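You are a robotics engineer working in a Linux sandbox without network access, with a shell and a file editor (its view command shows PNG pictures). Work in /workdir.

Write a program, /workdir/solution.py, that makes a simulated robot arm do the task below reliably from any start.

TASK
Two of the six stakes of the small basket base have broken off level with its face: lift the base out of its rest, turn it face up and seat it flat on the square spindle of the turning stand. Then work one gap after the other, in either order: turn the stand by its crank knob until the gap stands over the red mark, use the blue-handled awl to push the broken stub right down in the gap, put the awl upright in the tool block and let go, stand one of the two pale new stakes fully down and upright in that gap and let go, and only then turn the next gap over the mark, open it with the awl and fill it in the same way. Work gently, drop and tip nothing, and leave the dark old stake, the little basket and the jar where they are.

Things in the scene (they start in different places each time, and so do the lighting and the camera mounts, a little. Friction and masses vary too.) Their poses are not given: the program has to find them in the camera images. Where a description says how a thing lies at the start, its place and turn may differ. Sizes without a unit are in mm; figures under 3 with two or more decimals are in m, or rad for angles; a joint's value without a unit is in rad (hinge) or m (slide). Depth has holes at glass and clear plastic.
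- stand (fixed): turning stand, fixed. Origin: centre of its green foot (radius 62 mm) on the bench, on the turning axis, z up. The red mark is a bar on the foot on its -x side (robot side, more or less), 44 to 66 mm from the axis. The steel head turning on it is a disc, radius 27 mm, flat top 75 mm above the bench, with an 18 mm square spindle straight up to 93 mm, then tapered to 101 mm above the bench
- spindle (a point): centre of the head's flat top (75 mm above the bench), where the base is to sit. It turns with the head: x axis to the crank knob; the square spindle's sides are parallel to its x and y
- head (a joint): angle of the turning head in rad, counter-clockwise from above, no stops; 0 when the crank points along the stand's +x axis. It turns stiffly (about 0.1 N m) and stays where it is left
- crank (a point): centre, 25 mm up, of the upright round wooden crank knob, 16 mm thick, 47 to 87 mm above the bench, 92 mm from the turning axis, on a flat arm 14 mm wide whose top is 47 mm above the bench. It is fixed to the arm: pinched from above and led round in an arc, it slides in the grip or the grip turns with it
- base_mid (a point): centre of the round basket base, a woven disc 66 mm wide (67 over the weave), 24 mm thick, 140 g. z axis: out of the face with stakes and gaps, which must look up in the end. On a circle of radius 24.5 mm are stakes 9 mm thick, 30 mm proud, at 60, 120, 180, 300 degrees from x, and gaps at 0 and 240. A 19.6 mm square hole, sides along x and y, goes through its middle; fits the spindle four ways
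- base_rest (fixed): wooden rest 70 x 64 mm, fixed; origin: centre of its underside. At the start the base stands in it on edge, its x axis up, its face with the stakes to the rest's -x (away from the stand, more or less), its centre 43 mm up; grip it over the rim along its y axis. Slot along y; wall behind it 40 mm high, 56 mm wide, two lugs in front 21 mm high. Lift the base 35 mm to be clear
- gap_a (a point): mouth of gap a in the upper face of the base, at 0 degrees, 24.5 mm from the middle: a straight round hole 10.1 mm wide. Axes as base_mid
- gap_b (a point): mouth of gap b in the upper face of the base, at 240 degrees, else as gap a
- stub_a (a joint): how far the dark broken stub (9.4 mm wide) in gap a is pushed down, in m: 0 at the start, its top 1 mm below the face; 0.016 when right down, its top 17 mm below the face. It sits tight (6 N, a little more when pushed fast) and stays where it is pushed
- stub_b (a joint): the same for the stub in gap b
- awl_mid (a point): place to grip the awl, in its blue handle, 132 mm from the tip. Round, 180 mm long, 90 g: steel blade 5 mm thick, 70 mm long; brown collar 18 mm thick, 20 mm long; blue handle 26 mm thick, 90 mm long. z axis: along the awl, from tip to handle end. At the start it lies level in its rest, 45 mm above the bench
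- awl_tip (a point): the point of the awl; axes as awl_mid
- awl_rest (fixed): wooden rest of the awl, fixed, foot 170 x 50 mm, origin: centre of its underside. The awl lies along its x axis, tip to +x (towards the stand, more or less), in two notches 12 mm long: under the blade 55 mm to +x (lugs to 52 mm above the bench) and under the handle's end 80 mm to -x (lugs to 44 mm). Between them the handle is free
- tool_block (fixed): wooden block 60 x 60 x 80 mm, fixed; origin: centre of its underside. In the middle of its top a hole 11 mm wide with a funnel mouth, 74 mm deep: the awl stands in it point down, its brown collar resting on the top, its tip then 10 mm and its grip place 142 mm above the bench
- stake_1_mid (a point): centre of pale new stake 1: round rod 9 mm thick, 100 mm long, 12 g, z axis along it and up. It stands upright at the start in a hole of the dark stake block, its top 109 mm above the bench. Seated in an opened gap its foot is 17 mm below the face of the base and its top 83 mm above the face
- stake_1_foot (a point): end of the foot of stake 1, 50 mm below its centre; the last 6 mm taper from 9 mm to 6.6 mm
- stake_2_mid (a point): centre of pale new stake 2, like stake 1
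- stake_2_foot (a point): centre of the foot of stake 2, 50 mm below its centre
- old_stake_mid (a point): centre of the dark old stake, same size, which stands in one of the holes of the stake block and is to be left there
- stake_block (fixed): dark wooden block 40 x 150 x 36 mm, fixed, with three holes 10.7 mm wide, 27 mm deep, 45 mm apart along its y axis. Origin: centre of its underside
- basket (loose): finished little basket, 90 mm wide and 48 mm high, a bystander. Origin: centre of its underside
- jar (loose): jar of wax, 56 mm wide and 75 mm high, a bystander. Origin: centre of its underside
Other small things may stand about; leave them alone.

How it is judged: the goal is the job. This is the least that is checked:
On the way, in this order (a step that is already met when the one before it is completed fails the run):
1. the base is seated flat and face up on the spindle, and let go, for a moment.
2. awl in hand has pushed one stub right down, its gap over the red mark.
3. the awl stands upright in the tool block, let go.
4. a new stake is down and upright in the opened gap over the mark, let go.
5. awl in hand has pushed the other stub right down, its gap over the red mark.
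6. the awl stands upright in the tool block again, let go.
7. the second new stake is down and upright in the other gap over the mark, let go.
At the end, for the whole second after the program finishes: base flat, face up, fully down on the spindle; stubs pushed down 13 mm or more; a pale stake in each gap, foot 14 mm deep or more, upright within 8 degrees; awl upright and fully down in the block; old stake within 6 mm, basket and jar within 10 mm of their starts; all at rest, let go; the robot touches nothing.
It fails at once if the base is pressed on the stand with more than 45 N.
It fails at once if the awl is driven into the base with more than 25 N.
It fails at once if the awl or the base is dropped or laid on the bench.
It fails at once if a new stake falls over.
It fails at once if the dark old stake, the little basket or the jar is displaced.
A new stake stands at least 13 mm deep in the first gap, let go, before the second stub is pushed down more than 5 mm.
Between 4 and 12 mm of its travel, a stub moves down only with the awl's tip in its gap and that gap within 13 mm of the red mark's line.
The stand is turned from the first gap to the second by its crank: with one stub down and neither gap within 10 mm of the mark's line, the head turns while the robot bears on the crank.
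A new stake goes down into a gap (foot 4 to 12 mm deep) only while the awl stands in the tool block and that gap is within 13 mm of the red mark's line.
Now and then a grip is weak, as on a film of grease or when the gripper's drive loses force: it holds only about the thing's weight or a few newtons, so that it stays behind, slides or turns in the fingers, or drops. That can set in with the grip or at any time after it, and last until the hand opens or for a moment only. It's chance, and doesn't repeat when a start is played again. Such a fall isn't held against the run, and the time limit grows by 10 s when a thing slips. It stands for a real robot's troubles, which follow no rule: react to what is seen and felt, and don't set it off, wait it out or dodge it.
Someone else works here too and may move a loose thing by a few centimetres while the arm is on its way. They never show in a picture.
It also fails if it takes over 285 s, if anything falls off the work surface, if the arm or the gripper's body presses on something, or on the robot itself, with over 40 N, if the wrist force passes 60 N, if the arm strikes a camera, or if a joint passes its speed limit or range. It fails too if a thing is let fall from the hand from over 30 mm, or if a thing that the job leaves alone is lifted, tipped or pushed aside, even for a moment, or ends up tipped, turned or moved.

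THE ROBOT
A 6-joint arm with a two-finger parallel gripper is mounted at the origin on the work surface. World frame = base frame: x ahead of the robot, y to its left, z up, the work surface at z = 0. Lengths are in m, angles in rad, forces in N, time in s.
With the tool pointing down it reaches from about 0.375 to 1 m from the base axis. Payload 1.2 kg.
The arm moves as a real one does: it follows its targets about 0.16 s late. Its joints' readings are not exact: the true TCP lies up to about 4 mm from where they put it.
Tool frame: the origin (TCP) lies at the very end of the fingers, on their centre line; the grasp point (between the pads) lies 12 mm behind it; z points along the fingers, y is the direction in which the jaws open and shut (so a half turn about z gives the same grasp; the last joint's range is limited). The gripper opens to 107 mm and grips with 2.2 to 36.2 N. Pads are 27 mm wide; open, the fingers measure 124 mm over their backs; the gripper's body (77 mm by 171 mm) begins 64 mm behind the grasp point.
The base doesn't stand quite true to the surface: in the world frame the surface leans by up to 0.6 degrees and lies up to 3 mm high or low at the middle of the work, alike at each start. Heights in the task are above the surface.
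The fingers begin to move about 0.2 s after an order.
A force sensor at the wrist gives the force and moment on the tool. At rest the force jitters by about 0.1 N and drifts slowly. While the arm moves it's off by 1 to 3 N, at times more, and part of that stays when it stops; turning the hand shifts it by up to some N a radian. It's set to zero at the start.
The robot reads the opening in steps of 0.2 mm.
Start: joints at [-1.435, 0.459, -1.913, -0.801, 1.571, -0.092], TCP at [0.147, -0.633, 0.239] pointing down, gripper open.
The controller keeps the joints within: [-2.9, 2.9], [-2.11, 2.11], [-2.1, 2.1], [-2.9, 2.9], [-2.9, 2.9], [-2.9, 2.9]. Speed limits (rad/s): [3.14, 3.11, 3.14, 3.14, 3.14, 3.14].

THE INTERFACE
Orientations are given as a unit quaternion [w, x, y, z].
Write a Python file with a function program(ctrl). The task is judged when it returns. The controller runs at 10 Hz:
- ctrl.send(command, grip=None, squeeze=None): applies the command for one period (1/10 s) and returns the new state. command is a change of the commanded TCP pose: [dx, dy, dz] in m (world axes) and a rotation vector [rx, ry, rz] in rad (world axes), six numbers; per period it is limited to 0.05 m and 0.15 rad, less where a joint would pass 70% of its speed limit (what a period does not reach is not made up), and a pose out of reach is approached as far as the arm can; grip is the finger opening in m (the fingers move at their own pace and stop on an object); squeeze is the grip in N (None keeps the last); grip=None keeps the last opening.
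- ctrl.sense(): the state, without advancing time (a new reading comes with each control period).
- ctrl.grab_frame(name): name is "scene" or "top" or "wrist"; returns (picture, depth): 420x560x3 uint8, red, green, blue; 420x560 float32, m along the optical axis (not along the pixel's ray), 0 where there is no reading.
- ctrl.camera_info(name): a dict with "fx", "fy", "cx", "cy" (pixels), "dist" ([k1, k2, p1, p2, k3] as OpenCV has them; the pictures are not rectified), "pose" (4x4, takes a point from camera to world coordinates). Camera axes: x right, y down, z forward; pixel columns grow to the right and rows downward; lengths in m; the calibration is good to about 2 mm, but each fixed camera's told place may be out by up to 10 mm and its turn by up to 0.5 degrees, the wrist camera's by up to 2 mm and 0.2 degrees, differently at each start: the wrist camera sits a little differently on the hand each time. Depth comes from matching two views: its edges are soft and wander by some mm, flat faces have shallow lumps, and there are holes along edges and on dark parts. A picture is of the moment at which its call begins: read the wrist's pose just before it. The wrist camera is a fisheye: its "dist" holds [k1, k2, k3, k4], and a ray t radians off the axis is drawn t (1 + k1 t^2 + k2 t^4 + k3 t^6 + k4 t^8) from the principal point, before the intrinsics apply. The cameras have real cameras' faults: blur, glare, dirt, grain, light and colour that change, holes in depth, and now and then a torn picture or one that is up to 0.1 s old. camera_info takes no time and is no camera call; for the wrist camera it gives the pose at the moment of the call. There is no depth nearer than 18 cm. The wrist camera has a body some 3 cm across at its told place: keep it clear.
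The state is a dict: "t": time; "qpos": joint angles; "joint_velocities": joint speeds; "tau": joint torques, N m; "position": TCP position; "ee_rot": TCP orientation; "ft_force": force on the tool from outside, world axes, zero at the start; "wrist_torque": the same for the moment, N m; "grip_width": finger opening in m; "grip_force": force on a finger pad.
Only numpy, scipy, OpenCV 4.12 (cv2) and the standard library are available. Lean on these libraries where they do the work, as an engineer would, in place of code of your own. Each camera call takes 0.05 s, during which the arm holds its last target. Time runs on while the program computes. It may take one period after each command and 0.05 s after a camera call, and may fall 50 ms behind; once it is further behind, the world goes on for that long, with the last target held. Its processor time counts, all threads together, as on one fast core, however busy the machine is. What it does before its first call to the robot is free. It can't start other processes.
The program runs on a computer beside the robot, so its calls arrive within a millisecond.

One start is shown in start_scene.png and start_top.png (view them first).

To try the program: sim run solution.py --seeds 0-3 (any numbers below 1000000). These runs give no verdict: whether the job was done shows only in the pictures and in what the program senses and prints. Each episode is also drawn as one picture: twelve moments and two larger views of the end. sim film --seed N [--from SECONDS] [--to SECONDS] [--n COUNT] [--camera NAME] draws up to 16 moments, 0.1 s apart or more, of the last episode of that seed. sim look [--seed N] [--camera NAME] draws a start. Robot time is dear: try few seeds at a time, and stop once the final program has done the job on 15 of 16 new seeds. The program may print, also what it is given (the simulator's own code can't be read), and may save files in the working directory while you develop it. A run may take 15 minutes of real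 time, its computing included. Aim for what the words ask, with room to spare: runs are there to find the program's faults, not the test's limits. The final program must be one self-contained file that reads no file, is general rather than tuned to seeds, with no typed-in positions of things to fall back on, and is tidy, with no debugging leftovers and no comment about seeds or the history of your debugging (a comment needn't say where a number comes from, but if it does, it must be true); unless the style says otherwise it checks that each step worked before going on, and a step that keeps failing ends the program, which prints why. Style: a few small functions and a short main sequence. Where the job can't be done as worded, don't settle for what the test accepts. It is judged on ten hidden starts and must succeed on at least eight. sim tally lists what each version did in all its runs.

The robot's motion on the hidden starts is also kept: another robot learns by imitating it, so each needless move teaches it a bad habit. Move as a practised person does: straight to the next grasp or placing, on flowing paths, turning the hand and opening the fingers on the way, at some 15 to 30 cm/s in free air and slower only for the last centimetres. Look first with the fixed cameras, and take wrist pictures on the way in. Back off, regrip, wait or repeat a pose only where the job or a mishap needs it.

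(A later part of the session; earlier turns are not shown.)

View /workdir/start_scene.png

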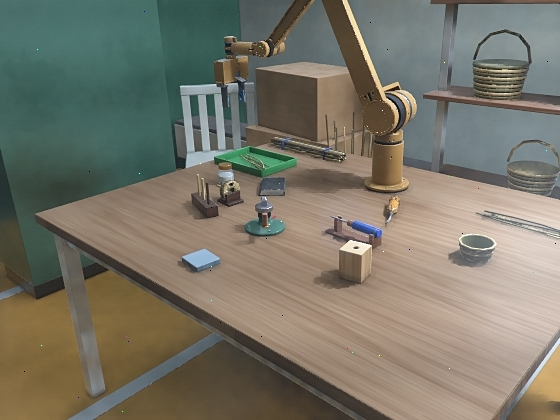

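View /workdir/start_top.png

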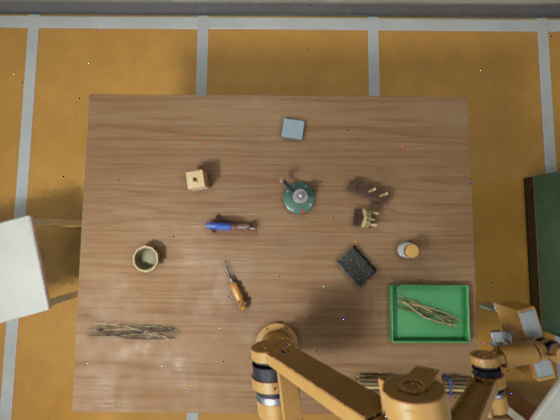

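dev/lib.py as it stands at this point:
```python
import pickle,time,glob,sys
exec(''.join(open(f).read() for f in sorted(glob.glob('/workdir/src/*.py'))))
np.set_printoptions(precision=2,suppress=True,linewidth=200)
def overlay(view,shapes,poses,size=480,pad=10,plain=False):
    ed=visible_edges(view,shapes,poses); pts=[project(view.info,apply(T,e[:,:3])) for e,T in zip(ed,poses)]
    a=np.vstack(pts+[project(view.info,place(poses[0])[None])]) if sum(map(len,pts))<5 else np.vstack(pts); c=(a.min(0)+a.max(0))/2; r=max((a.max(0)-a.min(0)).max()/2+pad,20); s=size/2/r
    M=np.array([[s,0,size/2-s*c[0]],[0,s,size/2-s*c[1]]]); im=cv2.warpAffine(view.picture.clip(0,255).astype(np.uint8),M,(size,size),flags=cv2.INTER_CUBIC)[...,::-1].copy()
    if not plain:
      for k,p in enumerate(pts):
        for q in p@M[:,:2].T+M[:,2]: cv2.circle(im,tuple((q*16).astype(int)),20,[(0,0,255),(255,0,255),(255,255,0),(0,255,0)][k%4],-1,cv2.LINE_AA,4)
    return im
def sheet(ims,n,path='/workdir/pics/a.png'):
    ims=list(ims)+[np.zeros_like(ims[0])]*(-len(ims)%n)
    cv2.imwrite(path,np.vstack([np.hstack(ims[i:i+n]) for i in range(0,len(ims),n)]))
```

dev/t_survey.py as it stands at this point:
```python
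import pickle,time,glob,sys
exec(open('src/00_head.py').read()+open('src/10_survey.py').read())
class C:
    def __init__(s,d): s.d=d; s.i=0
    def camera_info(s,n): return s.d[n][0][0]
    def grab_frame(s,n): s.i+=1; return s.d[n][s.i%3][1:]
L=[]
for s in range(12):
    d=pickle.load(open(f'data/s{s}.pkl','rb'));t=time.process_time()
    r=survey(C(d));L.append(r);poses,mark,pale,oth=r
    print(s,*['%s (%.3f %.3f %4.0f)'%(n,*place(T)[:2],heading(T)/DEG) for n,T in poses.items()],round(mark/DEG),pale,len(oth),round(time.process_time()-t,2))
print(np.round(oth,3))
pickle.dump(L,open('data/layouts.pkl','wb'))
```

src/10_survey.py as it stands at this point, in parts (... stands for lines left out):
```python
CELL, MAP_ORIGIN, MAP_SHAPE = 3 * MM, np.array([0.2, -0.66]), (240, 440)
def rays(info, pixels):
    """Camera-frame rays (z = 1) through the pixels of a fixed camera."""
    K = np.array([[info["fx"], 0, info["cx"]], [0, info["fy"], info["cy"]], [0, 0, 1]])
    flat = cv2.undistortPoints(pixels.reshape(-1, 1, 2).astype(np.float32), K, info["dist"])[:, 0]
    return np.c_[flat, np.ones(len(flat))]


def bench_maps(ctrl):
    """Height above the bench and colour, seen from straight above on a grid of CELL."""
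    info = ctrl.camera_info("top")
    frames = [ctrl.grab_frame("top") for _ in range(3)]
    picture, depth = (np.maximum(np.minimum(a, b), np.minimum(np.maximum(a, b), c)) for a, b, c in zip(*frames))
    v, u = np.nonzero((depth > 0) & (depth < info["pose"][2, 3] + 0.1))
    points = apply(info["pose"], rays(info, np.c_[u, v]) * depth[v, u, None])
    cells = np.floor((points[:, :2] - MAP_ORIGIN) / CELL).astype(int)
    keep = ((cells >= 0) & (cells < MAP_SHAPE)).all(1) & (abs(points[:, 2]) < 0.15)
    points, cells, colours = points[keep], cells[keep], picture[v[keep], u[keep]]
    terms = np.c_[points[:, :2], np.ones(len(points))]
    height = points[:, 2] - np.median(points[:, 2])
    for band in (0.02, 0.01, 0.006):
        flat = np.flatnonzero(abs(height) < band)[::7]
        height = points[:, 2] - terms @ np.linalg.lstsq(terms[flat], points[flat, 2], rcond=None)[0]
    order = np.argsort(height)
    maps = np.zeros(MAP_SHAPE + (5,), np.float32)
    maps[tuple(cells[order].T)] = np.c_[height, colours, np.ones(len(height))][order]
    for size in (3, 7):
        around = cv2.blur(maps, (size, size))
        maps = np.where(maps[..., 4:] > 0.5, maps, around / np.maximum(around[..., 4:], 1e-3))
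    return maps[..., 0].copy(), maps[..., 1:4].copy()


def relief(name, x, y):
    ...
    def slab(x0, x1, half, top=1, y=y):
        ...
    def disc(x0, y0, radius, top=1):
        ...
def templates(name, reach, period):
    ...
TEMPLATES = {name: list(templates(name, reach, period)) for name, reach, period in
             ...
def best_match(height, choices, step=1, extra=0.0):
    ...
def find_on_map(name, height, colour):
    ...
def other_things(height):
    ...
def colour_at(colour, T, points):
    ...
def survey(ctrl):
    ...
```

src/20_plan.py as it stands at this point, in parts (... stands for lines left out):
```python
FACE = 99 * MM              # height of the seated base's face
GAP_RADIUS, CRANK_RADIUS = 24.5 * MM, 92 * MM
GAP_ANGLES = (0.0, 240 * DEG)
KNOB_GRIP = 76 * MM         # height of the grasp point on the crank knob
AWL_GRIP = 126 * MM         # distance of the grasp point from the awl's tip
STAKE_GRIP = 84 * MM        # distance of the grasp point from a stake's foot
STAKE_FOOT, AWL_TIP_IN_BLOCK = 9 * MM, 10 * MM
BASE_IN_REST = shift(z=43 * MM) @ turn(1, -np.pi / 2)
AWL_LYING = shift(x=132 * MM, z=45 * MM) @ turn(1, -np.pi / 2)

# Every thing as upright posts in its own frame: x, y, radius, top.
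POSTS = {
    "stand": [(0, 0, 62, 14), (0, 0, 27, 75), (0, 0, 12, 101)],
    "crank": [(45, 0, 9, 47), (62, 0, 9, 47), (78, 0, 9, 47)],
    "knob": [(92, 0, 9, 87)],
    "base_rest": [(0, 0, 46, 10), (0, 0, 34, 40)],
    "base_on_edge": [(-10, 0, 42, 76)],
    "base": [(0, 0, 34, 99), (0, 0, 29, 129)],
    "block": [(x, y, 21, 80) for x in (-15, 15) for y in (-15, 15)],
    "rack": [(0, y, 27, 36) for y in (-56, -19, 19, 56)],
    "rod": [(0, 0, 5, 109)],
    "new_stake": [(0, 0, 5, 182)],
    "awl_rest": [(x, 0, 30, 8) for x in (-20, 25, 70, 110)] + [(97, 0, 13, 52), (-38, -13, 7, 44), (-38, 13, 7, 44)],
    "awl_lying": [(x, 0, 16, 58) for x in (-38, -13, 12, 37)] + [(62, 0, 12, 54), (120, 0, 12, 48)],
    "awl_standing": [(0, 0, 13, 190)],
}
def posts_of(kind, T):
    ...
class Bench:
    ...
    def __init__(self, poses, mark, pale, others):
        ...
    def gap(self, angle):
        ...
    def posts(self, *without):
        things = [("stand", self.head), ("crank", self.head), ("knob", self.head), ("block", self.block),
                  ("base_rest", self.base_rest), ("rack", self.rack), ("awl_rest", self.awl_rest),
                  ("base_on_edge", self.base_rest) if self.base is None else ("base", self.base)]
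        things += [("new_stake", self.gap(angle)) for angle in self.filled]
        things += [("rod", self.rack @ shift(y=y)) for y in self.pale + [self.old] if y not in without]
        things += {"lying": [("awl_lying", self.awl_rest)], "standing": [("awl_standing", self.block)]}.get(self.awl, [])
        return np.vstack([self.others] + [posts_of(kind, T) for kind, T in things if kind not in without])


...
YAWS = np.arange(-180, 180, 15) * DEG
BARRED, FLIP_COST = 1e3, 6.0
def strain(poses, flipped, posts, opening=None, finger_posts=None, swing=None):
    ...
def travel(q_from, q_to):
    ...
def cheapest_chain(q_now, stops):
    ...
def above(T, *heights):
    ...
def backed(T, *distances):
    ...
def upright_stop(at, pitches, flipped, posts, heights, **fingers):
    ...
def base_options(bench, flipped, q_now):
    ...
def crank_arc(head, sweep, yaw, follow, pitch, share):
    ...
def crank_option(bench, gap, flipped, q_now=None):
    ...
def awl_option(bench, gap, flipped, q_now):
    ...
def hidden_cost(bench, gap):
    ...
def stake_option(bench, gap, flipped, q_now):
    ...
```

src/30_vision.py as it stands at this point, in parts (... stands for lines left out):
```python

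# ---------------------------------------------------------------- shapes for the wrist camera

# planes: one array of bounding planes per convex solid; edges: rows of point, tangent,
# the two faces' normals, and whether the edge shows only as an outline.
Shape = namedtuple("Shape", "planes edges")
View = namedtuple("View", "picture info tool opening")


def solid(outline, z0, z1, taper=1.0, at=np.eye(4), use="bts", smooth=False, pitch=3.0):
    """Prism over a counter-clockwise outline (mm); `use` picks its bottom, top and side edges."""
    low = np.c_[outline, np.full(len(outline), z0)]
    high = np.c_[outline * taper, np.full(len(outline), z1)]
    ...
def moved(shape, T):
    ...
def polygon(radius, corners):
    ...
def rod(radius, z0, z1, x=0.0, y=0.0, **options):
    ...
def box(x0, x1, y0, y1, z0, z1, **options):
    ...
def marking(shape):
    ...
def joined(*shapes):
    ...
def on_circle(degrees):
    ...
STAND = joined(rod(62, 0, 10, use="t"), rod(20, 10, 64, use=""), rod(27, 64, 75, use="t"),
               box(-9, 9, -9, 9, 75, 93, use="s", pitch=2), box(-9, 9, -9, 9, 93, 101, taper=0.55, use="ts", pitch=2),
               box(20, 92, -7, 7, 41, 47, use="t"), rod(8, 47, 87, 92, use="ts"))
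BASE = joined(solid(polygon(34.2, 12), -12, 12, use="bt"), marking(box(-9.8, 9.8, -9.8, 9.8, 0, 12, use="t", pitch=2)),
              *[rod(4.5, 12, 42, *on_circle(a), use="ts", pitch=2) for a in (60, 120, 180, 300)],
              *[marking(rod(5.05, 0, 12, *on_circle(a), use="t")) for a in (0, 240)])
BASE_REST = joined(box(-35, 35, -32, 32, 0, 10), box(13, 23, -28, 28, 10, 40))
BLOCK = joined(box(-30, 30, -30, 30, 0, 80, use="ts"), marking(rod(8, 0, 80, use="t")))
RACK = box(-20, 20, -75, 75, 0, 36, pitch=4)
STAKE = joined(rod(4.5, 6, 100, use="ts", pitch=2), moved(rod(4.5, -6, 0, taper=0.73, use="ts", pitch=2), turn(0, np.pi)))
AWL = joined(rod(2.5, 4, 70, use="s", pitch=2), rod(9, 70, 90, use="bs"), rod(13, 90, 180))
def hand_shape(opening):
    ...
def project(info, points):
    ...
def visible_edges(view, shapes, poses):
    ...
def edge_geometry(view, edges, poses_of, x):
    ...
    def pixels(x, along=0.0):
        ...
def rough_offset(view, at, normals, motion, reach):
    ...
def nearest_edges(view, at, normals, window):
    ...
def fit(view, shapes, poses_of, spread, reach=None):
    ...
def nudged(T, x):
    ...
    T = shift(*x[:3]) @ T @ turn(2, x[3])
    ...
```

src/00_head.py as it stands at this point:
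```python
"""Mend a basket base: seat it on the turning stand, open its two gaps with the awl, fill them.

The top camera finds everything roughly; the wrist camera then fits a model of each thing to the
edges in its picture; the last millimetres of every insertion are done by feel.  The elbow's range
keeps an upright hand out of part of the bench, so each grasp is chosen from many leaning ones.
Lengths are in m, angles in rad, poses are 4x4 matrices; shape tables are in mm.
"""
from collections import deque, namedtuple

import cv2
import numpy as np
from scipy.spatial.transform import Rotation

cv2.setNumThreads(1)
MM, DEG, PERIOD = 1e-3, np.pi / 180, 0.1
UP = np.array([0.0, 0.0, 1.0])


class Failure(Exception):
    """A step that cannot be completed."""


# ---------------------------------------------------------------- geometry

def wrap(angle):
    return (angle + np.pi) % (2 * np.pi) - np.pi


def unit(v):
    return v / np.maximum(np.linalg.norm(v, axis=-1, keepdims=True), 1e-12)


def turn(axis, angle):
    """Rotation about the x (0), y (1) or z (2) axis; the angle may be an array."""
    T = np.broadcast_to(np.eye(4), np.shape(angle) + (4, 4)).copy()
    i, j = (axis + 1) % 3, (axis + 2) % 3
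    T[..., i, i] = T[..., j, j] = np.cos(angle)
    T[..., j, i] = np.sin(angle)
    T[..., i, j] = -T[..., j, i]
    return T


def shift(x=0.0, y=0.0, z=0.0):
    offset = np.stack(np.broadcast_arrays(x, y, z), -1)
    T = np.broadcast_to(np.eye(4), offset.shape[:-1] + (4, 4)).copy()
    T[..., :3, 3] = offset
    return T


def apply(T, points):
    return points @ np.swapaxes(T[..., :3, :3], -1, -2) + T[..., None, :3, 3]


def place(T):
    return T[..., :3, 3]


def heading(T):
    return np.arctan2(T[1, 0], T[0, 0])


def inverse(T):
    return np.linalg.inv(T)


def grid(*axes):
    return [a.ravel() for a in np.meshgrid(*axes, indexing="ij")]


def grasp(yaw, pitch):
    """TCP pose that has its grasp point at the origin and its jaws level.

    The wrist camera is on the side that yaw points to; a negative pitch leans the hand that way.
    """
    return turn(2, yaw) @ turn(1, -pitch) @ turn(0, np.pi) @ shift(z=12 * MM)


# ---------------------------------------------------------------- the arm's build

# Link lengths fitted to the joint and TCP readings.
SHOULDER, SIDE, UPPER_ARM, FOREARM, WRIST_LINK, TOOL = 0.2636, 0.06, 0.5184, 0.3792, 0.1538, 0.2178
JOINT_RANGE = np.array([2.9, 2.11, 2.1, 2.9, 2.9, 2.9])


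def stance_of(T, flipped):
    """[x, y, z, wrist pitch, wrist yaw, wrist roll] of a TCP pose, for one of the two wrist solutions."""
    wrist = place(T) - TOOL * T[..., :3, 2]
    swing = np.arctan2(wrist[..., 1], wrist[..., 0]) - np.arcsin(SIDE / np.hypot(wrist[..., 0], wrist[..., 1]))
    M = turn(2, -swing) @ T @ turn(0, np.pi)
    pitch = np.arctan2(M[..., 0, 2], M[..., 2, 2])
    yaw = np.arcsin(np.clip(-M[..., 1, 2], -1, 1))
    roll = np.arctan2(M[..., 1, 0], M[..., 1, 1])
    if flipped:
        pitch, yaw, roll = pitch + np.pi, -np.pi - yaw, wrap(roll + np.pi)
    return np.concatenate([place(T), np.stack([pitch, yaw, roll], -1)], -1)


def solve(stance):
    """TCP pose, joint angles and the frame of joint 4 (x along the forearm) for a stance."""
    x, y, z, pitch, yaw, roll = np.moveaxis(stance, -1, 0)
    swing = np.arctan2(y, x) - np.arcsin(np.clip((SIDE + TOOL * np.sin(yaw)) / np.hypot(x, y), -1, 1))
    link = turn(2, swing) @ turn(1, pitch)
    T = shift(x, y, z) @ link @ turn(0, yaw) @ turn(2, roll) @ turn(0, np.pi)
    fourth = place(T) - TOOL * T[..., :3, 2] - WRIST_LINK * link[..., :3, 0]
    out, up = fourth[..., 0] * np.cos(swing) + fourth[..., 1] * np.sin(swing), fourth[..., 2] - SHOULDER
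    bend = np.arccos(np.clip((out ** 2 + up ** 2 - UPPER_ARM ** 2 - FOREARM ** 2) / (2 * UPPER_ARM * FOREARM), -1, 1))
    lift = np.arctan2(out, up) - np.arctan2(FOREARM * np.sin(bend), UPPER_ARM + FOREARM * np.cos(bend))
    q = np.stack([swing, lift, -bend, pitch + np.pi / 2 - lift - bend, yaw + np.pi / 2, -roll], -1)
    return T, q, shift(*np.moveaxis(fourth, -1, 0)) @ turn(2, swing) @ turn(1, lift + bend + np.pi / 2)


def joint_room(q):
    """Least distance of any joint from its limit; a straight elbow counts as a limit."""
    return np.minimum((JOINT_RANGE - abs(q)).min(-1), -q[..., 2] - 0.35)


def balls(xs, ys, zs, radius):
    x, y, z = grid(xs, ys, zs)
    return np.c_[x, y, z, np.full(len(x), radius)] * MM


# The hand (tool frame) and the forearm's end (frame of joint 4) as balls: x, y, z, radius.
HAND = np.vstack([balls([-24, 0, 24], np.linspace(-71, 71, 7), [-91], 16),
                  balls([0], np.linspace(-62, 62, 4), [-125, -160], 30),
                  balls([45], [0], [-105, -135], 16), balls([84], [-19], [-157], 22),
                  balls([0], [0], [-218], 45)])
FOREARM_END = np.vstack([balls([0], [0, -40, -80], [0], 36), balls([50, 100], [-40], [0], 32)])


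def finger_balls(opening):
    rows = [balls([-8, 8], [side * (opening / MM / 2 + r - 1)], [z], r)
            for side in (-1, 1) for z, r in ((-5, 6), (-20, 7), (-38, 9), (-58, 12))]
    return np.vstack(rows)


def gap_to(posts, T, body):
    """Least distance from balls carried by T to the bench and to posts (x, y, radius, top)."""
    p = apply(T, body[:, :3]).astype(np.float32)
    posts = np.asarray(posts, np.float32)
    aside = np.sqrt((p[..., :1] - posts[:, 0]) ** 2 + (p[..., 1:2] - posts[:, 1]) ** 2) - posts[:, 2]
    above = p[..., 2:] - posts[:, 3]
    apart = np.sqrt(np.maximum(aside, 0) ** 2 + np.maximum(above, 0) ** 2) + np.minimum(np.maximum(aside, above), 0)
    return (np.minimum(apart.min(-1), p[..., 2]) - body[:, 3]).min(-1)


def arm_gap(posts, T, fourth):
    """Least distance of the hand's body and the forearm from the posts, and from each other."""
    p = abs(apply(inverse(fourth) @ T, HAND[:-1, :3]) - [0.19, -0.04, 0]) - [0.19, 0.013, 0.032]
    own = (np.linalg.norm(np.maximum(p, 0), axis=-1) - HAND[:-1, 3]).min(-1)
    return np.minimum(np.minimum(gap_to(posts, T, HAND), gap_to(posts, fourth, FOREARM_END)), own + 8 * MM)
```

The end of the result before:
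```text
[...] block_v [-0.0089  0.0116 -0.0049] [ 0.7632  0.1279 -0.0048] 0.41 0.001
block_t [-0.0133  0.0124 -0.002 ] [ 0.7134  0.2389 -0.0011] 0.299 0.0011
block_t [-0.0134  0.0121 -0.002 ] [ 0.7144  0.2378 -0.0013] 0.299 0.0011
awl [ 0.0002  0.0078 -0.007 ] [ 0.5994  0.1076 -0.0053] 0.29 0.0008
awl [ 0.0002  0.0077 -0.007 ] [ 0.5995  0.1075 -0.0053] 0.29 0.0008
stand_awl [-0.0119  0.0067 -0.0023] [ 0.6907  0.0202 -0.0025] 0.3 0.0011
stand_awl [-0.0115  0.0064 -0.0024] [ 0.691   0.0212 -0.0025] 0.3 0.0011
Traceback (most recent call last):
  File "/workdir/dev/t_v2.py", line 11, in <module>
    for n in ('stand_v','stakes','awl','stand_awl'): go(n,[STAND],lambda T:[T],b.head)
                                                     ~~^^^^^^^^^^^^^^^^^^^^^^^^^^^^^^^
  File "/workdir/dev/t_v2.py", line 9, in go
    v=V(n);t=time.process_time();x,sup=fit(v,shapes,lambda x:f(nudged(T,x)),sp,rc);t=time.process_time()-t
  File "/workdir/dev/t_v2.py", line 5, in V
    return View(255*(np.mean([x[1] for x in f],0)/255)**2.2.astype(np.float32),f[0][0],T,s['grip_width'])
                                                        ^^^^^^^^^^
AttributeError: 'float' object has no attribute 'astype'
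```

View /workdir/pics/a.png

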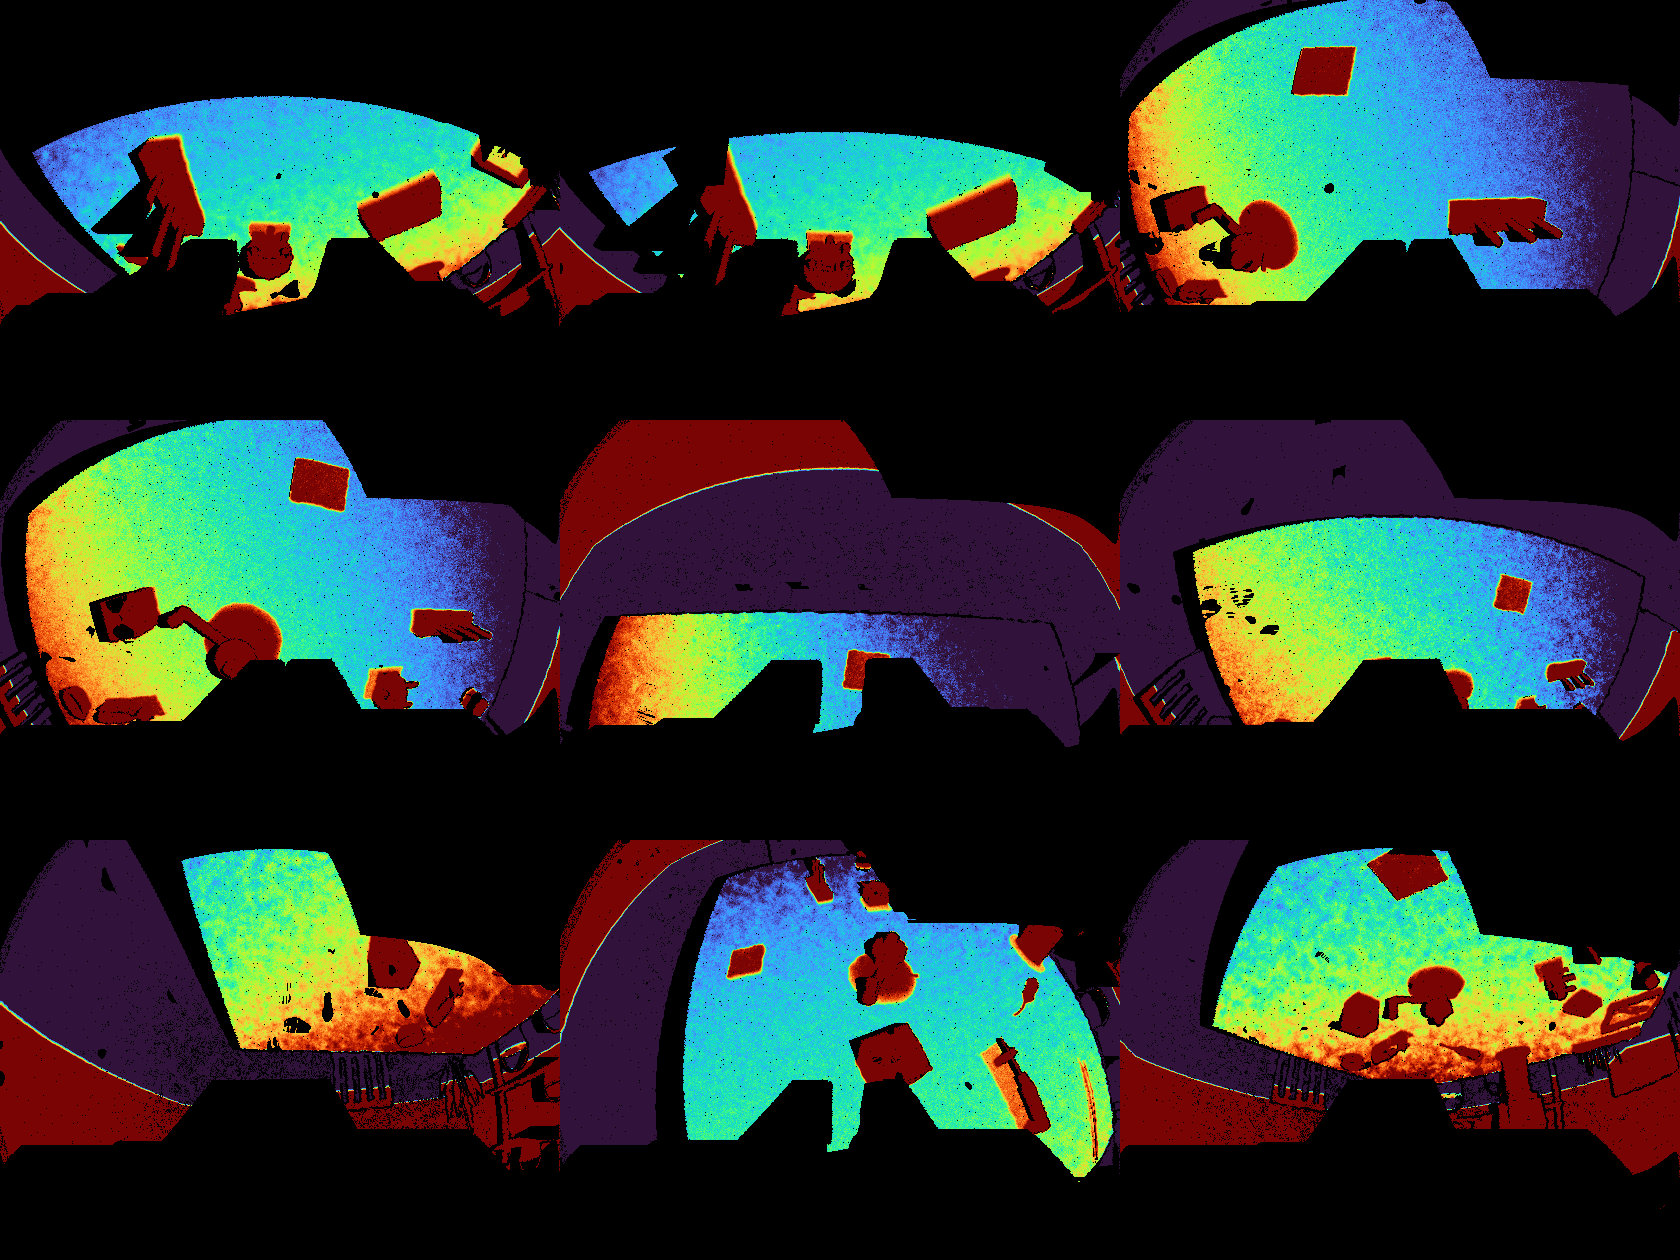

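```bash
cd /workdir/src; sed -i 's/View = namedtuple("View", "picture info tool opening")/View = namedtuple("View", "picture info tool opening plane")/' 30_vision.py
cat > 40_see.py <<'E'

# ---------------------------------------------------------------- finding each thing from close by

def bench_plane(info, depth):
    """(a, b, c) of the bench's surface z = a x + b y + c, from the wrist camera's depth."""
    v, u = grid(np.arange(4, depth.shape[0], 8), np.arange(4, depth.shape[1], 8))
    near = (depth[v, u] > 0) & (depth[v, u] < 0.45)
    u, v = u[near], v[near]
    points = apply(info["pose"], rays(info, np.c_[u, v]) * depth[v, u, None])
    points = points[abs(points[:, 2]) < 0.02]
    if len(points) < 30:
        return np.zeros(3)
    terms, misfit = np.c_[points[:, :2], np.ones(len(points))], points[:, 2] - np.median(points[:, 2])
    for band in np.array([6, 3, 2, 2]) * MM:
        flat = abs(misfit) < band
        plane = np.linalg.lstsq(terms[flat], points[flat, 2], rcond=None)[0]
        misfit = points[:, 2] - terms @ plane
    return plane


def on_bench(view, T):
    """The pose T standing on the bench as this view sees it."""
    a, b, c = view.plane
    x, y, _ = place(T)
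    return shift(x, y, a * x + b * y + c) @ turn(1, -a) @ turn(0, b) @ turn(2, heading(T))


def bulk(shape):
    """A shape that only hides things."""
    return Shape(shape.planes, shape.edges[:0])


def demand(support, least, name):
    if support < least:
        raise Failure(f"the wrist camera does not show the {name} where it should be")


def see_base_in_rest(view, rest):
    """Poses of the rest and of the base in it."""
    def poses(x):
        T = nudged(on_bench(view, rest), x[:4])
        return [T, T @ BASE_IN_REST @ shift(0, x[4], x[5]) @ turn(2, x[6]) @ turn(1, x[7]) @ turn(0, x[8])]

    x, support = fit(view, [BASE_REST, BASE], poses, [0.02, 0.02, 5e-4, 0.2, 1e-3, 5e-4, 0.03, 0.01, 0.01],
                     [0.026, 0.026, 0, 0.12, 0, 0, 0, 0, 0])
    demand(support[1], 0.3, "base")
    return poses(x)


def see_stand(view, head, base, filled, reach, hiding=()):
    """Poses of the head and of the base on it (None while there is none), both with origin on the bench."""
    play = np.eye(4) if base is None else turn(2, heading(base) - heading(head))
    shapes = [STAND] if base is None else [STAND, moved(BASE, shift(z=FACE - 12 * MM))]
    shapes += [bulk(moved(STAKE, turn(2, angle) @ shift(GAP_RADIUS, 0, FACE - 17 * MM))) for angle in filled]

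    def poses(x):
        T = nudged(on_bench(view, head), x[:4])
        return [T] + [nudged(T @ play, [x[4], x[5], 0, x[6]])] * (len(shapes) - 1) + [pose for _, pose in hiding]

    x, support = fit(view, shapes + [bulk(shape) for shape, _ in hiding], poses,
                     [reach / 2, reach / 2, 4e-4, 0.05, 3e-4, 3e-4, 0.04], [reach, reach, 0, 0.1, 0, 0, 0])
    demand(support[0], 0.25, "stand")
    return poses(x)[0], None if base is None else poses(x)[1]


def see_block(view, block, hiding=()):
    def poses(x):
        return [nudged(on_bench(view, block), x)] + [pose for _, pose in hiding]

    x, support = fit(view, [BLOCK] + [bulk(shape) for shape, _ in hiding], poses, [0.02, 0.02, 4e-4, 0.2], [0.016, 0.016, 0, 0.12])
    demand(support[0], 0.3, "tool block")
    return poses(x)[0]


def see_awl_lying(view, rest):
    def poses(x):
        return [nudged(on_bench(view, rest), x) @ AWL_LYING]

    x, support = fit(view, [AWL], poses, [0.02, 0.02, 4e-4, 0.2], [0.018, 0.018, 0, 0.1])
    demand(support[0], 0.35, "awl")
    return poses(x)[0]


def see_awl_standing(view, block):
    """Poses of the tool block and of the awl in it."""
    def poses(x):
        T = nudged(on_bench(view, block), x[:4])
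        return [T, nudged(T @ shift(z=0.08), [x[4], x[5], 0, 0, x[6], x[7]]) @ shift(z=-0.07)]

    x, support = fit(view, [BLOCK, AWL], poses, [0.01, 0.01, 4e-4, 0.1, 2e-3, 2e-3, 0.01, 0.01], [0.01, 0.01, 0, 0.06, 0, 0, 0, 0])
    demand(support[1], 0.3, "awl")
    return poses(x)


def see_stake(view, rack, hole, other_holes):
    """Poses of the stake block and of the stake in one of its holes."""
    def poses(x):
        T = nudged(on_bench(view, rack), x[:4])
        return [T, nudged(T @ shift(0, hole, STAKE_FOOT), [0, 0, 0, 0, x[4], x[5]])] + [T @ shift(0, y, STAKE_FOOT) for y in other_holes]

    x, support = fit(view, [RACK] + [STAKE] * (1 + len(other_holes)), poses, [0.02, 0.02, 4e-4, 0.2, 0.005, 0.005],
                     [0.018, 0.018, 0, 0.09, 0, 0])
    demand(support[1], 0.3, "new stake")
    return poses(x)[:2]


def see_held(view, shape, grip, name):
    """Pose of a held thing in the tool frame: it may have slid along its axis and turned about the jaws' line."""
    pivot = shift(z=-12 * MM)

    def gripped(x):
        return pivot @ shift(x[0], x[1], x[2]) @ turn(1, x[3]) @ turn(0, x[4]) @ turn(2, x[5]) @ inverse(pivot) @ grip @ shift(z=x[6])

    x, support = fit(view, [shape], lambda x: [view.tool @ gripped(x)], [4e-4, 1.5e-3, 4e-4, 0.01, 0.005, 0.005, 5e-4],
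                     [0, 0.003, 0, 0.04, 0, 0, 0.002])
    demand(support[0], 0.3, name)
    return gripped(x)

E
python3 - <<'E'
s=open('10_survey.py').read()
s=s.replace('''through the pixels of a fixed camera."""''','''through pixels."""''').replace('''    flat = cv2.undistortPoints(pixels''','''    lens = cv2.fisheye if len(info["dist"]) == 4 else cv2
    flat = lens.undistortPoints(pixels''')
s=s.replace('''    frames = [ctrl.grab_frame("top") for _ in range(3)]
    picture, depth = (np.maximum(np.minimum(a, b), np.minimum(np.maximum(a, b), c)) for a, b, c in zip(*frames))
''','''    picture, depth = steady_frame(ctrl, "top")
''').replace('''def bench_maps(ctrl):''','''def steady_frame(ctrl, camera):
    """Picture and depth, each the median of three frames, which rids them of tears and grain."""
    frames = [ctrl.grab_frame(camera) for _ in range(3)]
    return [np.maximum(np.minimum(a, b), np.minimum(np.maximum(a, b), c)).astype(np.float32) for a, b, c in zip(*frames)]


def bench_maps(ctrl):''')
open('10_survey.py','w').write(s)
E
cat > 50_arm.py <<'E'

# ---------------------------------------------------------------- moving and feeling

FAST, NEAR, TURN_RATE = 0.28, 0.12, 1.3  # m/s, m/s, rad/s
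SMOOTHING = 4                            # periods over which starts, stops and corners are rounded


def rotation_between(T_from, T_to):
    return Rotation.from_matrix(T_to[..., :3, :3] @ np.swapaxes(T_from[..., :3, :3], -1, -2)).as_rotvec()


class Arm:
    """The robot, with its commanded TCP pose and the wrist solution that it is in."""

    def __init__(self, ctrl):
        self.ctrl, self.state = ctrl, ctrl.sense()
        self.target, self.flipped = self.pose(), bool(self.state["qpos"][4] < 0)

    def pose(self):
        T = shift(*self.state["position"])
        T[:3, :3] = Rotation.from_quat(self.state["ee_rot"], scalar_first=True).as_matrix()
        return T

    def step(self, T=None, **grip):
        T = self.target if T is None else T
        self.state = self.ctrl.send(np.r_[place(T) - place(self.target), rotation_between(self.target, T)], **grip)
        self.target = T

    def follow(self, stances, speeds, opening=None):
        """Flow through stances; speeds[i] is the speed on the way to stances[i]."""
        stances = np.vstack([stance_of(self.target, self.flipped), stances])
        fine = np.arange(0, len(stances) - 0.99, 0.125)
        stances = np.column_stack([np.interp(fine, np.arange(len(stances)), column) for column in stances.T])
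        T, q, _ = solve(stances)
        if joint_room(q).min() < 0.005:
            raise Failure("a move is out of the arm's reach")
        times = np.max([np.linalg.norm(np.diff(place(T), axis=0), axis=1) / np.repeat(speeds, 8),
                        np.linalg.norm(rotation_between(T[:-1], T[1:]), axis=1) / TURN_RATE,
                        abs(np.diff(q, axis=0)).max(1) / 1.7], 0)
        times = np.r_[0, np.cumsum(times + 1e-6)]
        count = int(np.ceil(times[-1] / PERIOD))
        ticks = np.arange(2 - SMOOTHING, count + SMOOTHING) * times[-1] / count
        path = np.column_stack([np.convolve(np.interp(ticks, times, column), np.ones(SMOOTHING) / SMOOTHING, "valid")
                                for column in stances.T])
        for k, T in enumerate(solve(path)[0]):
            self.step(T, grip=opening if k >= min(8, len(path) // 2) else None)
        self.flipped = bool(q[-1, 4] < 0)

    def move(self, *poses, speed=NEAR):
        self.follow(stance_of(np.array(poses), self.flipped), [speed] * len(poses))

    def carry(self, leave, goal, posts, load, flipped=None, opening=None):
        """Go by the poses `leave` to `goal`, on the flattest arc that keeps hand and load clear of the posts."""
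        first = stance_of(np.array([self.target, *leave]), self.flipped)
        last = stance_of(goal, self.flipped if flipped is None else flipped)
        share = np.linspace(0, 1, 17)[1:, None]
        line = first[-1] + share * (last - first[-1])
        rise, out = grid([0, 0.025, 0.05, 0.09, 0.14], [0, 0.04, -0.04, 0.09, -0.09])
        bulge = np.zeros((len(rise), len(share), 6))
        bulge[..., :2] = out[:, None, None] * unit(line[:, :2]) * np.sin(np.pi * share)
        bulge[..., 2] = rise[:, None] * abs(np.sin(np.pi * share[:, 0])) ** 0.6
        T, q, fourth = solve(line + bulge)
        gap = np.minimum(arm_gap(posts, T, fourth), gap_to(posts, T, load))
        wanted = np.minimum(0.03, 0.008 + 0.12 * np.minimum(share, 1 - share)[:, 0])
        cost = rise + abs(out) + 8 * np.maximum(wanted - gap, 0).sum(1) + BARRED * (joint_room(q).min(1) < 0.02)
        self.follow(np.vstack([first[1:], (line + bulge)[cost.argmin()]]),
                    np.r_[[NEAR] * len(leave), [FAST] * len(share)], opening)

    def settle(self):
        for _ in range(6):
            if np.linalg.norm(place(self.target) - self.state["position"]) < 1.2 * MM:
                break
            self.step()

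    def look(self):
        self.settle()
        self.step()
        info, tool = self.ctrl.camera_info("wrist"), self.pose()
        picture, depth = steady_frame(self.ctrl, "wrist")
        return View(picture, info, tool, self.state["grip_width"], bench_plane(info, depth))

    def fingers(self, opening, squeeze=None):
        """Move the fingers and wait until they stand; returns their opening."""
        for k in range(15):
            before = self.state["grip_width"]
            self.step(grip=opening, squeeze=squeeze)
            if k >= 2 and abs(self.state["grip_width"] - before) < 0.5 * MM:
                break
        return self.state["grip_width"]

    def press(self, axis, depth, limit, speed):
        """Sink along -axis, yielding sideways, until the force reaches the limit or the depth is used up."""
        start, zero = self.state["position"].copy(), self.state["ft_force"].copy()
        firm = 0
        for _ in range(80):
            force = self.state["ft_force"] - zero
            push, sunk = force @ axis, (start - self.state["position"]) @ axis
            firm = firm + 1 if push > 0.85 * limit else 0
            if firm >= 2 or sunk > depth:
                break
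            aside = force - push * axis
            give = unit(aside) * min(max(np.linalg.norm(aside) - 1.5, 0) * 0.08 * MM, 0.6 * MM)
            self.step(shift(*give - axis * speed * PERIOD * np.clip(1.2 - push / limit, -0.5, 1)) @ self.target)
        return sunk, push

E
cat > 60_job.py <<'E'

# ---------------------------------------------------------------- the steps of the job

BASE_BALLS = balls([-18, 18], [-18, 18], [0, 26], 17)
AWL_BALLS = np.vstack([balls([0], [0], [4, 25, 50], 4), balls([0], [0], [80, 110], 13)])
STAKE_BALLS = balls([0], [0], [5, 25, 50], 5)


def load_of(grip, body):
    return np.vstack([finger_balls(0.03), np.c_[apply(grip, body[:, :3]), body[:, 3]]])


def either_wrist(arm, option):
    """(flipped, choice) from option(flipped, q); the wrist is turned over only where that is needed."""
    q = arm.state["qpos"]
    cost, choice = option(arm.flipped, q)
    if cost > FLIP_COST + 3:
        other_cost, other = option(not arm.flipped, q)
        if other_cost + FLIP_COST < cost:
            return not arm.flipped, other
    if cost >= BARRED:
        raise Failure("no grasp is within reach and clear of other things")
    return arm.flipped, choice


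def plan_job(bench, arm):
    """Wrist solution and grip for the base, its way onto the spindle, and the order of the gaps."""
    plans, cranks = [], {}
    for flipped in (False, True):
        for way, (cost, grip) in enumerate(base_options(bench, flipped, solve(stance_of(arm.target, flipped))[1])):
            if cost >= BARRED:
                continue
            for order in (GAP_ANGLES, GAP_ANGLES[::-1]):
                future, total, wrist = copy.deepcopy(bench), cost + 1.5 * flipped, flipped
                future.base = future.head @ turn(2, way * np.pi / 2)
                for gap in order:
                    more, choice = crank_option(future, gap, wrist)
                    if more > FLIP_COST + 2:
                        other, other_choice = crank_option(future, gap, not wrist)
                        if other + FLIP_COST < more:
                            more, choice, wrist = other + FLIP_COST, other_choice, not wrist
                    total += more + 2 * max(0.64 - np.hypot(*place(bench.head)[:2]), 0) / 0.1 * (not wrist)
                    future.head, future.base = (T @ turn(2, choice[0]) for T in (future.head, future.base))
                    future.awl, future.filled = "standing", [gap]
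                plans.append((total, flipped, grip, way, order))
    if not plans:
        raise Failure("the base is out of reach")
    return min(plans, key=lambda plan: plan[0])[1:]


def aligned(tool, grip, goal):
    """TCP pose, turned as little as can be, that puts a held round thing on the axis and origin of goal."""
    held = tool @ grip
    tip = np.eye(4)
    tip[:3, :3] = Rotation.align_vectors(goal[:3, 2], held[:3, 2])[0].as_matrix()
    return shift(*place(goal)) @ tip @ shift(*-place(held)) @ tool


def pinch(arm, width, squeeze, name):
    if abs(arm.fingers(0.0, squeeze) - width) > 3 * MM:
        raise Failure(f"the fingers did not close on the {name}")


def seat_base(arm, bench, flipped, grip, way):
    pick = bench.base_rest @ BASE_IN_REST @ grip
    arm.carry([], pick @ shift(z=-0.06), bench.posts(), finger_balls(0.1), flipped, 0.092)
    rest, base = see_base_in_rest(arm.look(), bench.base_rest)
    offset = shift(*place(rest - bench.base_rest) * [1, 1, 0])
    bench.head, bench.awl_rest, bench.rack, bench.block = (offset @ T for T in (bench.head, bench.awl_rest, bench.rack, bench.block))
    bench.base_rest = rest
    arm.move(base @ grip @ shift(z=-0.035), base @ grip)
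    pinch(arm, 0.0665, 30, "base")
    held = inverse(arm.pose()) @ base
    seat = turn(2, way * np.pi / 2) @ shift(z=FACE - 12 * MM)
    arm.carry([shift(z=0.05) @ arm.target], shift(z=0.045) @ bench.head @ seat @ inverse(held),
              bench.posts("base_on_edge"), load_of(held, BASE_BALLS))
    view = arm.look()
    held = see_held(view, BASE, held, "base")
    bench.head, _ = see_stand(view, bench.head, None, [], 0.014, [(BASE, view.tool @ held)])
    goal, axis = bench.head @ seat @ inverse(held), bench.head[:3, 2]
    arm.move(shift(*axis * 0.035) @ goal, shift(*axis * 0.026) @ goal, speed=0.06)
    arm.settle()
    print("seat", arm.press(axis, 0.03, 10, 0.02), place(arm.pose() - goal) / MM)
    bench.base = bench.head @ turn(2, way * np.pi / 2)
    arm.fingers(0.088)
    return [arm.target @ shift(z=-0.055)]


def turn_to_mark(arm, bench, gap, leave):
    flipped, (sweep, yaw, follow, pitch) = either_wrist(arm, lambda flipped, q: crank_option(bench, gap, flipped, q))
    arm.carry(leave, shift(z=0.045) @ crank_arc(bench.head, sweep, yaw, follow, pitch, 0.0), bench.posts(),
              finger_balls(0.05), flipped, 0.034)
    bench.head, bench.base = see_stand(arm.look(), bench.head, bench.base, bench.filled, 0.008)
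    sweep += wrap(bench.mark - heading(bench.base) - gap - sweep)
    arc = crank_arc(bench.head, sweep, yaw, follow, pitch, np.linspace(0, 1, 13))
    arm.move(shift(z=0.03) @ arc[0], arc[0])
    pinch(arm, 0.016, 6, "crank knob")
    arm.move(*arc[1:])
    arm.settle()
    bench.head, bench.base = bench.head @ turn(2, sweep), bench.base @ turn(2, sweep)
    arm.fingers(0.034)
    return [shift(z=0.04) @ arm.target]


def hover_over_gap(arm, bench, gap, shape, held, name):
    view = arm.look()
    held = see_held(view, shape, held, name)
    bench.head, bench.base = see_stand(view, bench.head, bench.base, bench.filled, 0.008, [(shape, view.tool @ held)])
    mouth = bench.gap(gap) @ shift(z=FACE)
    goal, axis = aligned(view.tool, held, mouth), mouth[:3, 2]
    arm.move(shift(*axis * 0.022) @ goal, shift(*axis * 0.002) @ goal, speed=0.06)
    arm.settle()
    return held, goal, axis


def open_gap(arm, bench, gap, leave):
    flipped, (pick, pitch, gap_yaw, block_yaw) = either_wrist(arm, lambda flipped, q: awl_option(bench, gap, flipped, q))
    arm.carry(leave, pick @ shift(z=-0.06), bench.posts(), finger_balls(0.05), flipped, 0.044)
    if bench.awl == "lying":
        awl, lift = see_awl_lying(arm.look(), bench.awl_rest), 0.04
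        pick = awl @ inverse(bench.awl_rest @ AWL_LYING) @ pick
    else:
        (block, awl), lift = see_awl_standing(arm.look(), bench.block), 0.085
        pick = aligned(pick, inverse(pick) @ shift(*place(bench.block) + UP * AWL_TIP_IN_BLOCK), awl)
        bench.block = block
    arm.move(pick @ shift(z=-0.035), pick)
    pinch(arm, 0.026, 30, "awl")
    held, bench.awl = inverse(arm.pose()) @ awl, "held"
    hover = shift(*place(bench.gap(gap)) + UP * (FACE + AWL_GRIP + 0.04)) @ grasp(gap_yaw, pitch)
    arm.carry([shift(z=lift) @ arm.target], hover, bench.posts(), load_of(held, AWL_BALLS))
    held, goal, axis = hover_over_gap(arm, bench, gap, AWL, held, "awl")
    print("push", arm.press(axis, 0.023, 13, 0.015), place(arm.pose() - goal) / MM)
    hover = shift(*place(bench.block) + UP * (AWL_GRIP + 0.1)) @ grasp(block_yaw, pitch)
    arm.carry([shift(*axis * 0.04) @ goal], hover, bench.posts(), load_of(held, AWL_BALLS))
    view = arm.look()
    held = see_held(view, AWL, held, "awl")
    bench.block = see_block(view, bench.block, [(AWL, view.tool @ held)])
    goal, axis = aligned(view.tool, held, bench.block @ shift(z=AWL_TIP_IN_BLOCK)), bench.block[:3, 2]
    arm.move(shift(*axis * 0.078) @ goal, shift(*axis * 0.005) @ goal, speed=0.06)
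    arm.settle()
    print("block", arm.press(axis, 0.01, 4, 0.012), place(arm.pose() - goal) / MM)
    arm.fingers(0.044)
    bench.awl = "standing"
    return [arm.target @ shift(z=-0.065)]


def fill_gap(arm, bench, gap, leave):
    flipped, (hole, pitch, rack_yaw, gap_yaw) = either_wrist(arm, lambda flipped, q: stake_option(bench, gap, flipped, q))
    grip = shift(z=STAKE_GRIP) @ grasp(rack_yaw, pitch)
    pick = shift(*place(bench.rack @ shift(0, hole, STAKE_FOOT))) @ grip
    arm.carry(leave, shift(z=0.05) @ pick, bench.posts(), finger_balls(0.04), flipped, 0.026)
    bench.rack, stake = see_stake(arm.look(), bench.rack, hole, [y for y in bench.pale + [bench.old] if y != hole])
    pick = aligned(pick, inverse(grip), stake)
    arm.move(shift(z=0.04) @ pick, pick)
    pinch(arm, 0.009, 15, "stake")
    held = inverse(arm.pose()) @ stake
    bench.pale.remove(hole)
    hover = shift(*place(bench.gap(gap)) + UP * (FACE + STAKE_GRIP + 0.04)) @ grasp(gap_yaw, pitch)
    arm.carry([shift(*stake[:3, 2] * 0.045) @ arm.target], hover, bench.posts(), load_of(held, STAKE_BALLS))
    held, goal, axis = hover_over_gap(arm, bench, gap, STAKE, held, "stake")
    print("stake", arm.press(axis, 0.023, 5, 0.015), place(arm.pose() - goal) / MM)
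    arm.fingers(0.024)
    bench.filled.append(gap)
    return [shift(z=0.045) @ arm.target]


def program(ctrl):
    try:
        arm, bench = Arm(ctrl), Bench(*survey(ctrl))
        flipped, grip, way, gaps = plan_job(bench, arm)
        leave = seat_base(arm, bench, flipped, grip, way)
        for gap in gaps:
            leave = turn_to_mark(arm, bench, gap, leave)
            leave = open_gap(arm, bench, gap, leave)
            leave = fill_gap(arm, bench, gap, leave)
        arm.move(*leave)
    except Failure as failure:
        print("Stopped:", failure)
E
sed -i 's/^from collections import deque, namedtuple/import copy\nfrom collections import namedtuple/' 00_head.py
cd ..; cat > dev/hook.py <<'E'

# ---- dev logging
import pickle as _pk, time as _tm, traceback as _tb, os as _os
np.set_printoptions(precision=2,suppress=True,linewidth=200)
_L={'steps':[],'calls':[],'fits':[]}; _now=[0]
def _wrap(name):
    f=globals()[name]
    def g(*a,**k):
        rec=[name,_now[0],copy.deepcopy(a[1:]),a[0],None,k]; _L['calls'].append(rec); n=len(_L['fits'])
        try: rec[4]=r=f(*a,**k)
        finally: print('  %.1f'%_now[0],name,*['%s %s'%(x[3]*1e3,x[4]) for x in _L['fits'][n:][-1:]])
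        return r
    globals()[name]=g
for _n in [n for n in globals() if n.startswith('see_')]: _wrap(_n)
_fit=fit
def fit(view,shapes,poses_of,*a,**k):
    x,s=_fit(view,shapes,poses_of,*a,**k); _L['fits'].append((view,shapes,poses_of(x),x.copy(),s,_now[0])); return x,s
class _C:
    def __init__(s,c): s.c=c; s.sense=c.sense; s.camera_info=c.camera_info; s.top=[]
    def grab_frame(s,n):
        r=s.c.grab_frame(n)
        if n=='top': s.top.append((s.c.camera_info(n),)+tuple(r))
        return r
    def send(s,cmd,**k):
        r=s.c.send(cmd,**k); _now[0]=r['t']; _L['steps'].append((np.array(cmd),k,r)); return r
_prog=program
def program(ctrl):
    c=_C(ctrl)
    try: _prog(c)
    except Exception: print(_tb.format_exc())
    tag='%06d'%(int(abs(ctrl.camera_info('top')['pose'][0,3])*1e8)%10**6); print('LOG',tag)
    views={}
    def V(v):
        if not hasattr(v,'picture'): return v
        if id(v) not in views: views[id(v)]=(v.picture.astype(np.uint8),)+tuple(v[1:])
        return views[id(v)]
    def U(a):
        if isinstance(a,Shape): return {'shape':tuple(a)}
        if isinstance(a,(list,tuple)): return [U(x) for x in a]
        if type(a).__name__=='Bench': return {'bench':a.__dict__}
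        return a
    _pk.dump({'steps':_L['steps'],'top':c.top,'calls':[(n,t,U(a),V(v),U(r),k) for n,t,a,v,r,k in _L['calls']],
      'fits':[(V(v),[tuple(s) for s in sh],p,x,s,t) for v,sh,p,x,s,t in _L['fits']]},open('/workdir/data/L%s.pkl'%tag,'wb'))
E
cat > dev/run.sh <<'E'
#!/bin/bash
cd /workdir; cat src/*.py > solution.py; cat solution.py dev/hook.py > dev/logged.py; sim run dev/logged.py --seeds $1
E
cat > dev/show.py <<'E'
from lib import *
d=pickle.load(open('data/L%s.pkl'%sys.argv[1],'rb')); ims=[]
sel=[int(a) for a in sys.argv[2:]]
for i,(v,sh,p,x,s,t) in enumerate(d['fits']):
    if sel and i not in sel: continue
    for plain in ((0,1) if sel else (0,)):
        im=overlay(View(*v),[Shape(*a) for a in sh],p,480 if sel else 400,plain=plain); cv2.putText(im,'%d t=%.1f'%(i,t),(3,14),0,.5,(255,255,255),2); ims.append(im)
sheet(ims,4 if sel else 5)
E
cat > dev/steps.py <<'E'
from lib import *
d=pickle.load(open('data/L%s.pkl'%sys.argv[1],'rb'));c=np.array([.14676,-.63308,.2384])
for cmd,k,s in d['steps']:
    c=c+cmd[:3]
    if float(sys.argv[2])<=s['t']<=float(sys.argv[3]): print('%.2f'%s['t'],(s['position']*1e3).round(1),'lead',((c-s['position'])*1e3).round(1),'F',s['ft_force'].round(1),'M',s['wrist_torque'],'w %.1f gf %.1f'%(s['grip_width']*1e3,s['grip_force']))
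E
chmod +x dev/run.sh; time dev/run.sh 0
```

```text
seed 0: ran (81.21 s, 0.86 s of it while the program computed)
  peaks (forces smoothed over 0.04 s; joint_speed as a share of its limit): {'wrist_N': 20.56, 'joint_speed': 0.43}
  printed:
      5.6 see_base_in_rest [ -6.45  -3.49  -0.23 -84.07   0.18  -0.14   0.72  -0.72  -1.3 ] [0.47 0.77]
      10.4 see_held [-0.03  1.66 -0.03  1.74 -0.48  0.13  0.07] [0.75]
      10.4 see_stand [-7.74  2.02 -0.37  0.49  0.    0.    0.  ] [0.62 0.  ]
    seat (np.float64(0.026236971917993984), np.float64(21.70778249235925)) [0.1  0.66 0.67]
      16.2 see_stand [-0.18 -0.32 -0.06 -2.19 -0.02 -0.03 -0.05] [0.45 0.82]
      22.7 see_awl_lying [-3.05 -3.28 -0.05 -1.89] [0.7]
      27.1 see_held [ 0.09  1.34  0.04 -0.14 -0.46  0.82 -0.15] [0.89]
      27.1 see_stand [ 4.24 -1.6  -0.05 11.31  0.07 -0.01 16.81] [0.51 0.81 0.  ]
    push (np.float64(0.02021408136003499), np.float64(15.225681113127365)) [  1.11  -0.63 -17.25]
      32.7 see_held [ 0.02  0.04  0.03 -0.85  0.15 -0.19 -0.05] [0.87]
      32.7 see_block [-6.38 -1.64 -0.05  7.44] [0.69 0.  ]
    block (np.float64(0.004955913971530853), np.float64(8.280366609976745)) [ 0.35 -0.2   1.12]
      39.1 see_stake [  0.98   5.39  -0.05 -15.04  -0.46  -1.87] [0.7  0.87 0.74 0.71]
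      43.3 see_held [-0.06  1.4  -0.05 -1.88 -0.32  0.04  0.08] [0.81]
      43.3 see_stand [-0.18 -1.06 -0.06  4.33 -0.11 -0.15  7.28] [0.49 0.85 0.  ]
    stake (np.float64(0.020673005637242524), np.float64(12.35950059019223)) [ -0.23  -0.13 -17.55]
      48.6 see_stand [-0.09  1.73 -0.01 -2.09  0.15  0.11 -7.91] [0.54 0.84 0.  ]
      55.3 see_awl_standing [ -4.03   0.25  -0.05 -39.55   1.32   1.26   1.17   0.49] [0.87 0.76]
      59.2 see_held [-0.04  1.12 -0.01 -0.73  0.22 -0.09  0.04] [0.81]
      59.2 see_stand [ -4.51   0.33  -0.08 -54.5   -0.07  -0.07  -9.37] [0.74 0.85 0.   0.  ]
    push (np.float64(0.02170835381280573), np.float64(15.253172323957472)) [  0.03   0.37 -18.66]
      65.0 see_held [-0.03  0.16  0.   -1.    1.29 -0.48  0.01] [0.9]
      65.0 see_block [-0.04 -0.07  0.06 -3.69] [0.87 0.  ]
    block (np.float64(0.006142256709771558), np.float64(7.312789795309127)) [ 0.04 -0.01 -0.05]
      71.8 see_stake [-0.03  2.26 -0.03 -3.28 -3.51 -1.09] [0.9  0.91 0.91]
      76.1 see_held [ 0.02  0.22  0.01  1.41 -0.12  0.03 -0.02] [0.72]
      76.1 see_stand [ 0.82 -0.65 -0.06 -3.93 -0.06  0.06 13.55] [0.6  0.84 0.   0.  ]
    stake (np.float64(0.01591053129005449), np.float64(13.839712145339943)) [ -0.08   0.05 -12.82]
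    LOG 722090
seed 0 drawn, picture: /workdir/pics/film_15_0.png
1 run

real	1m26.389s
user	0m0.034s
sys	0m0.003s
```

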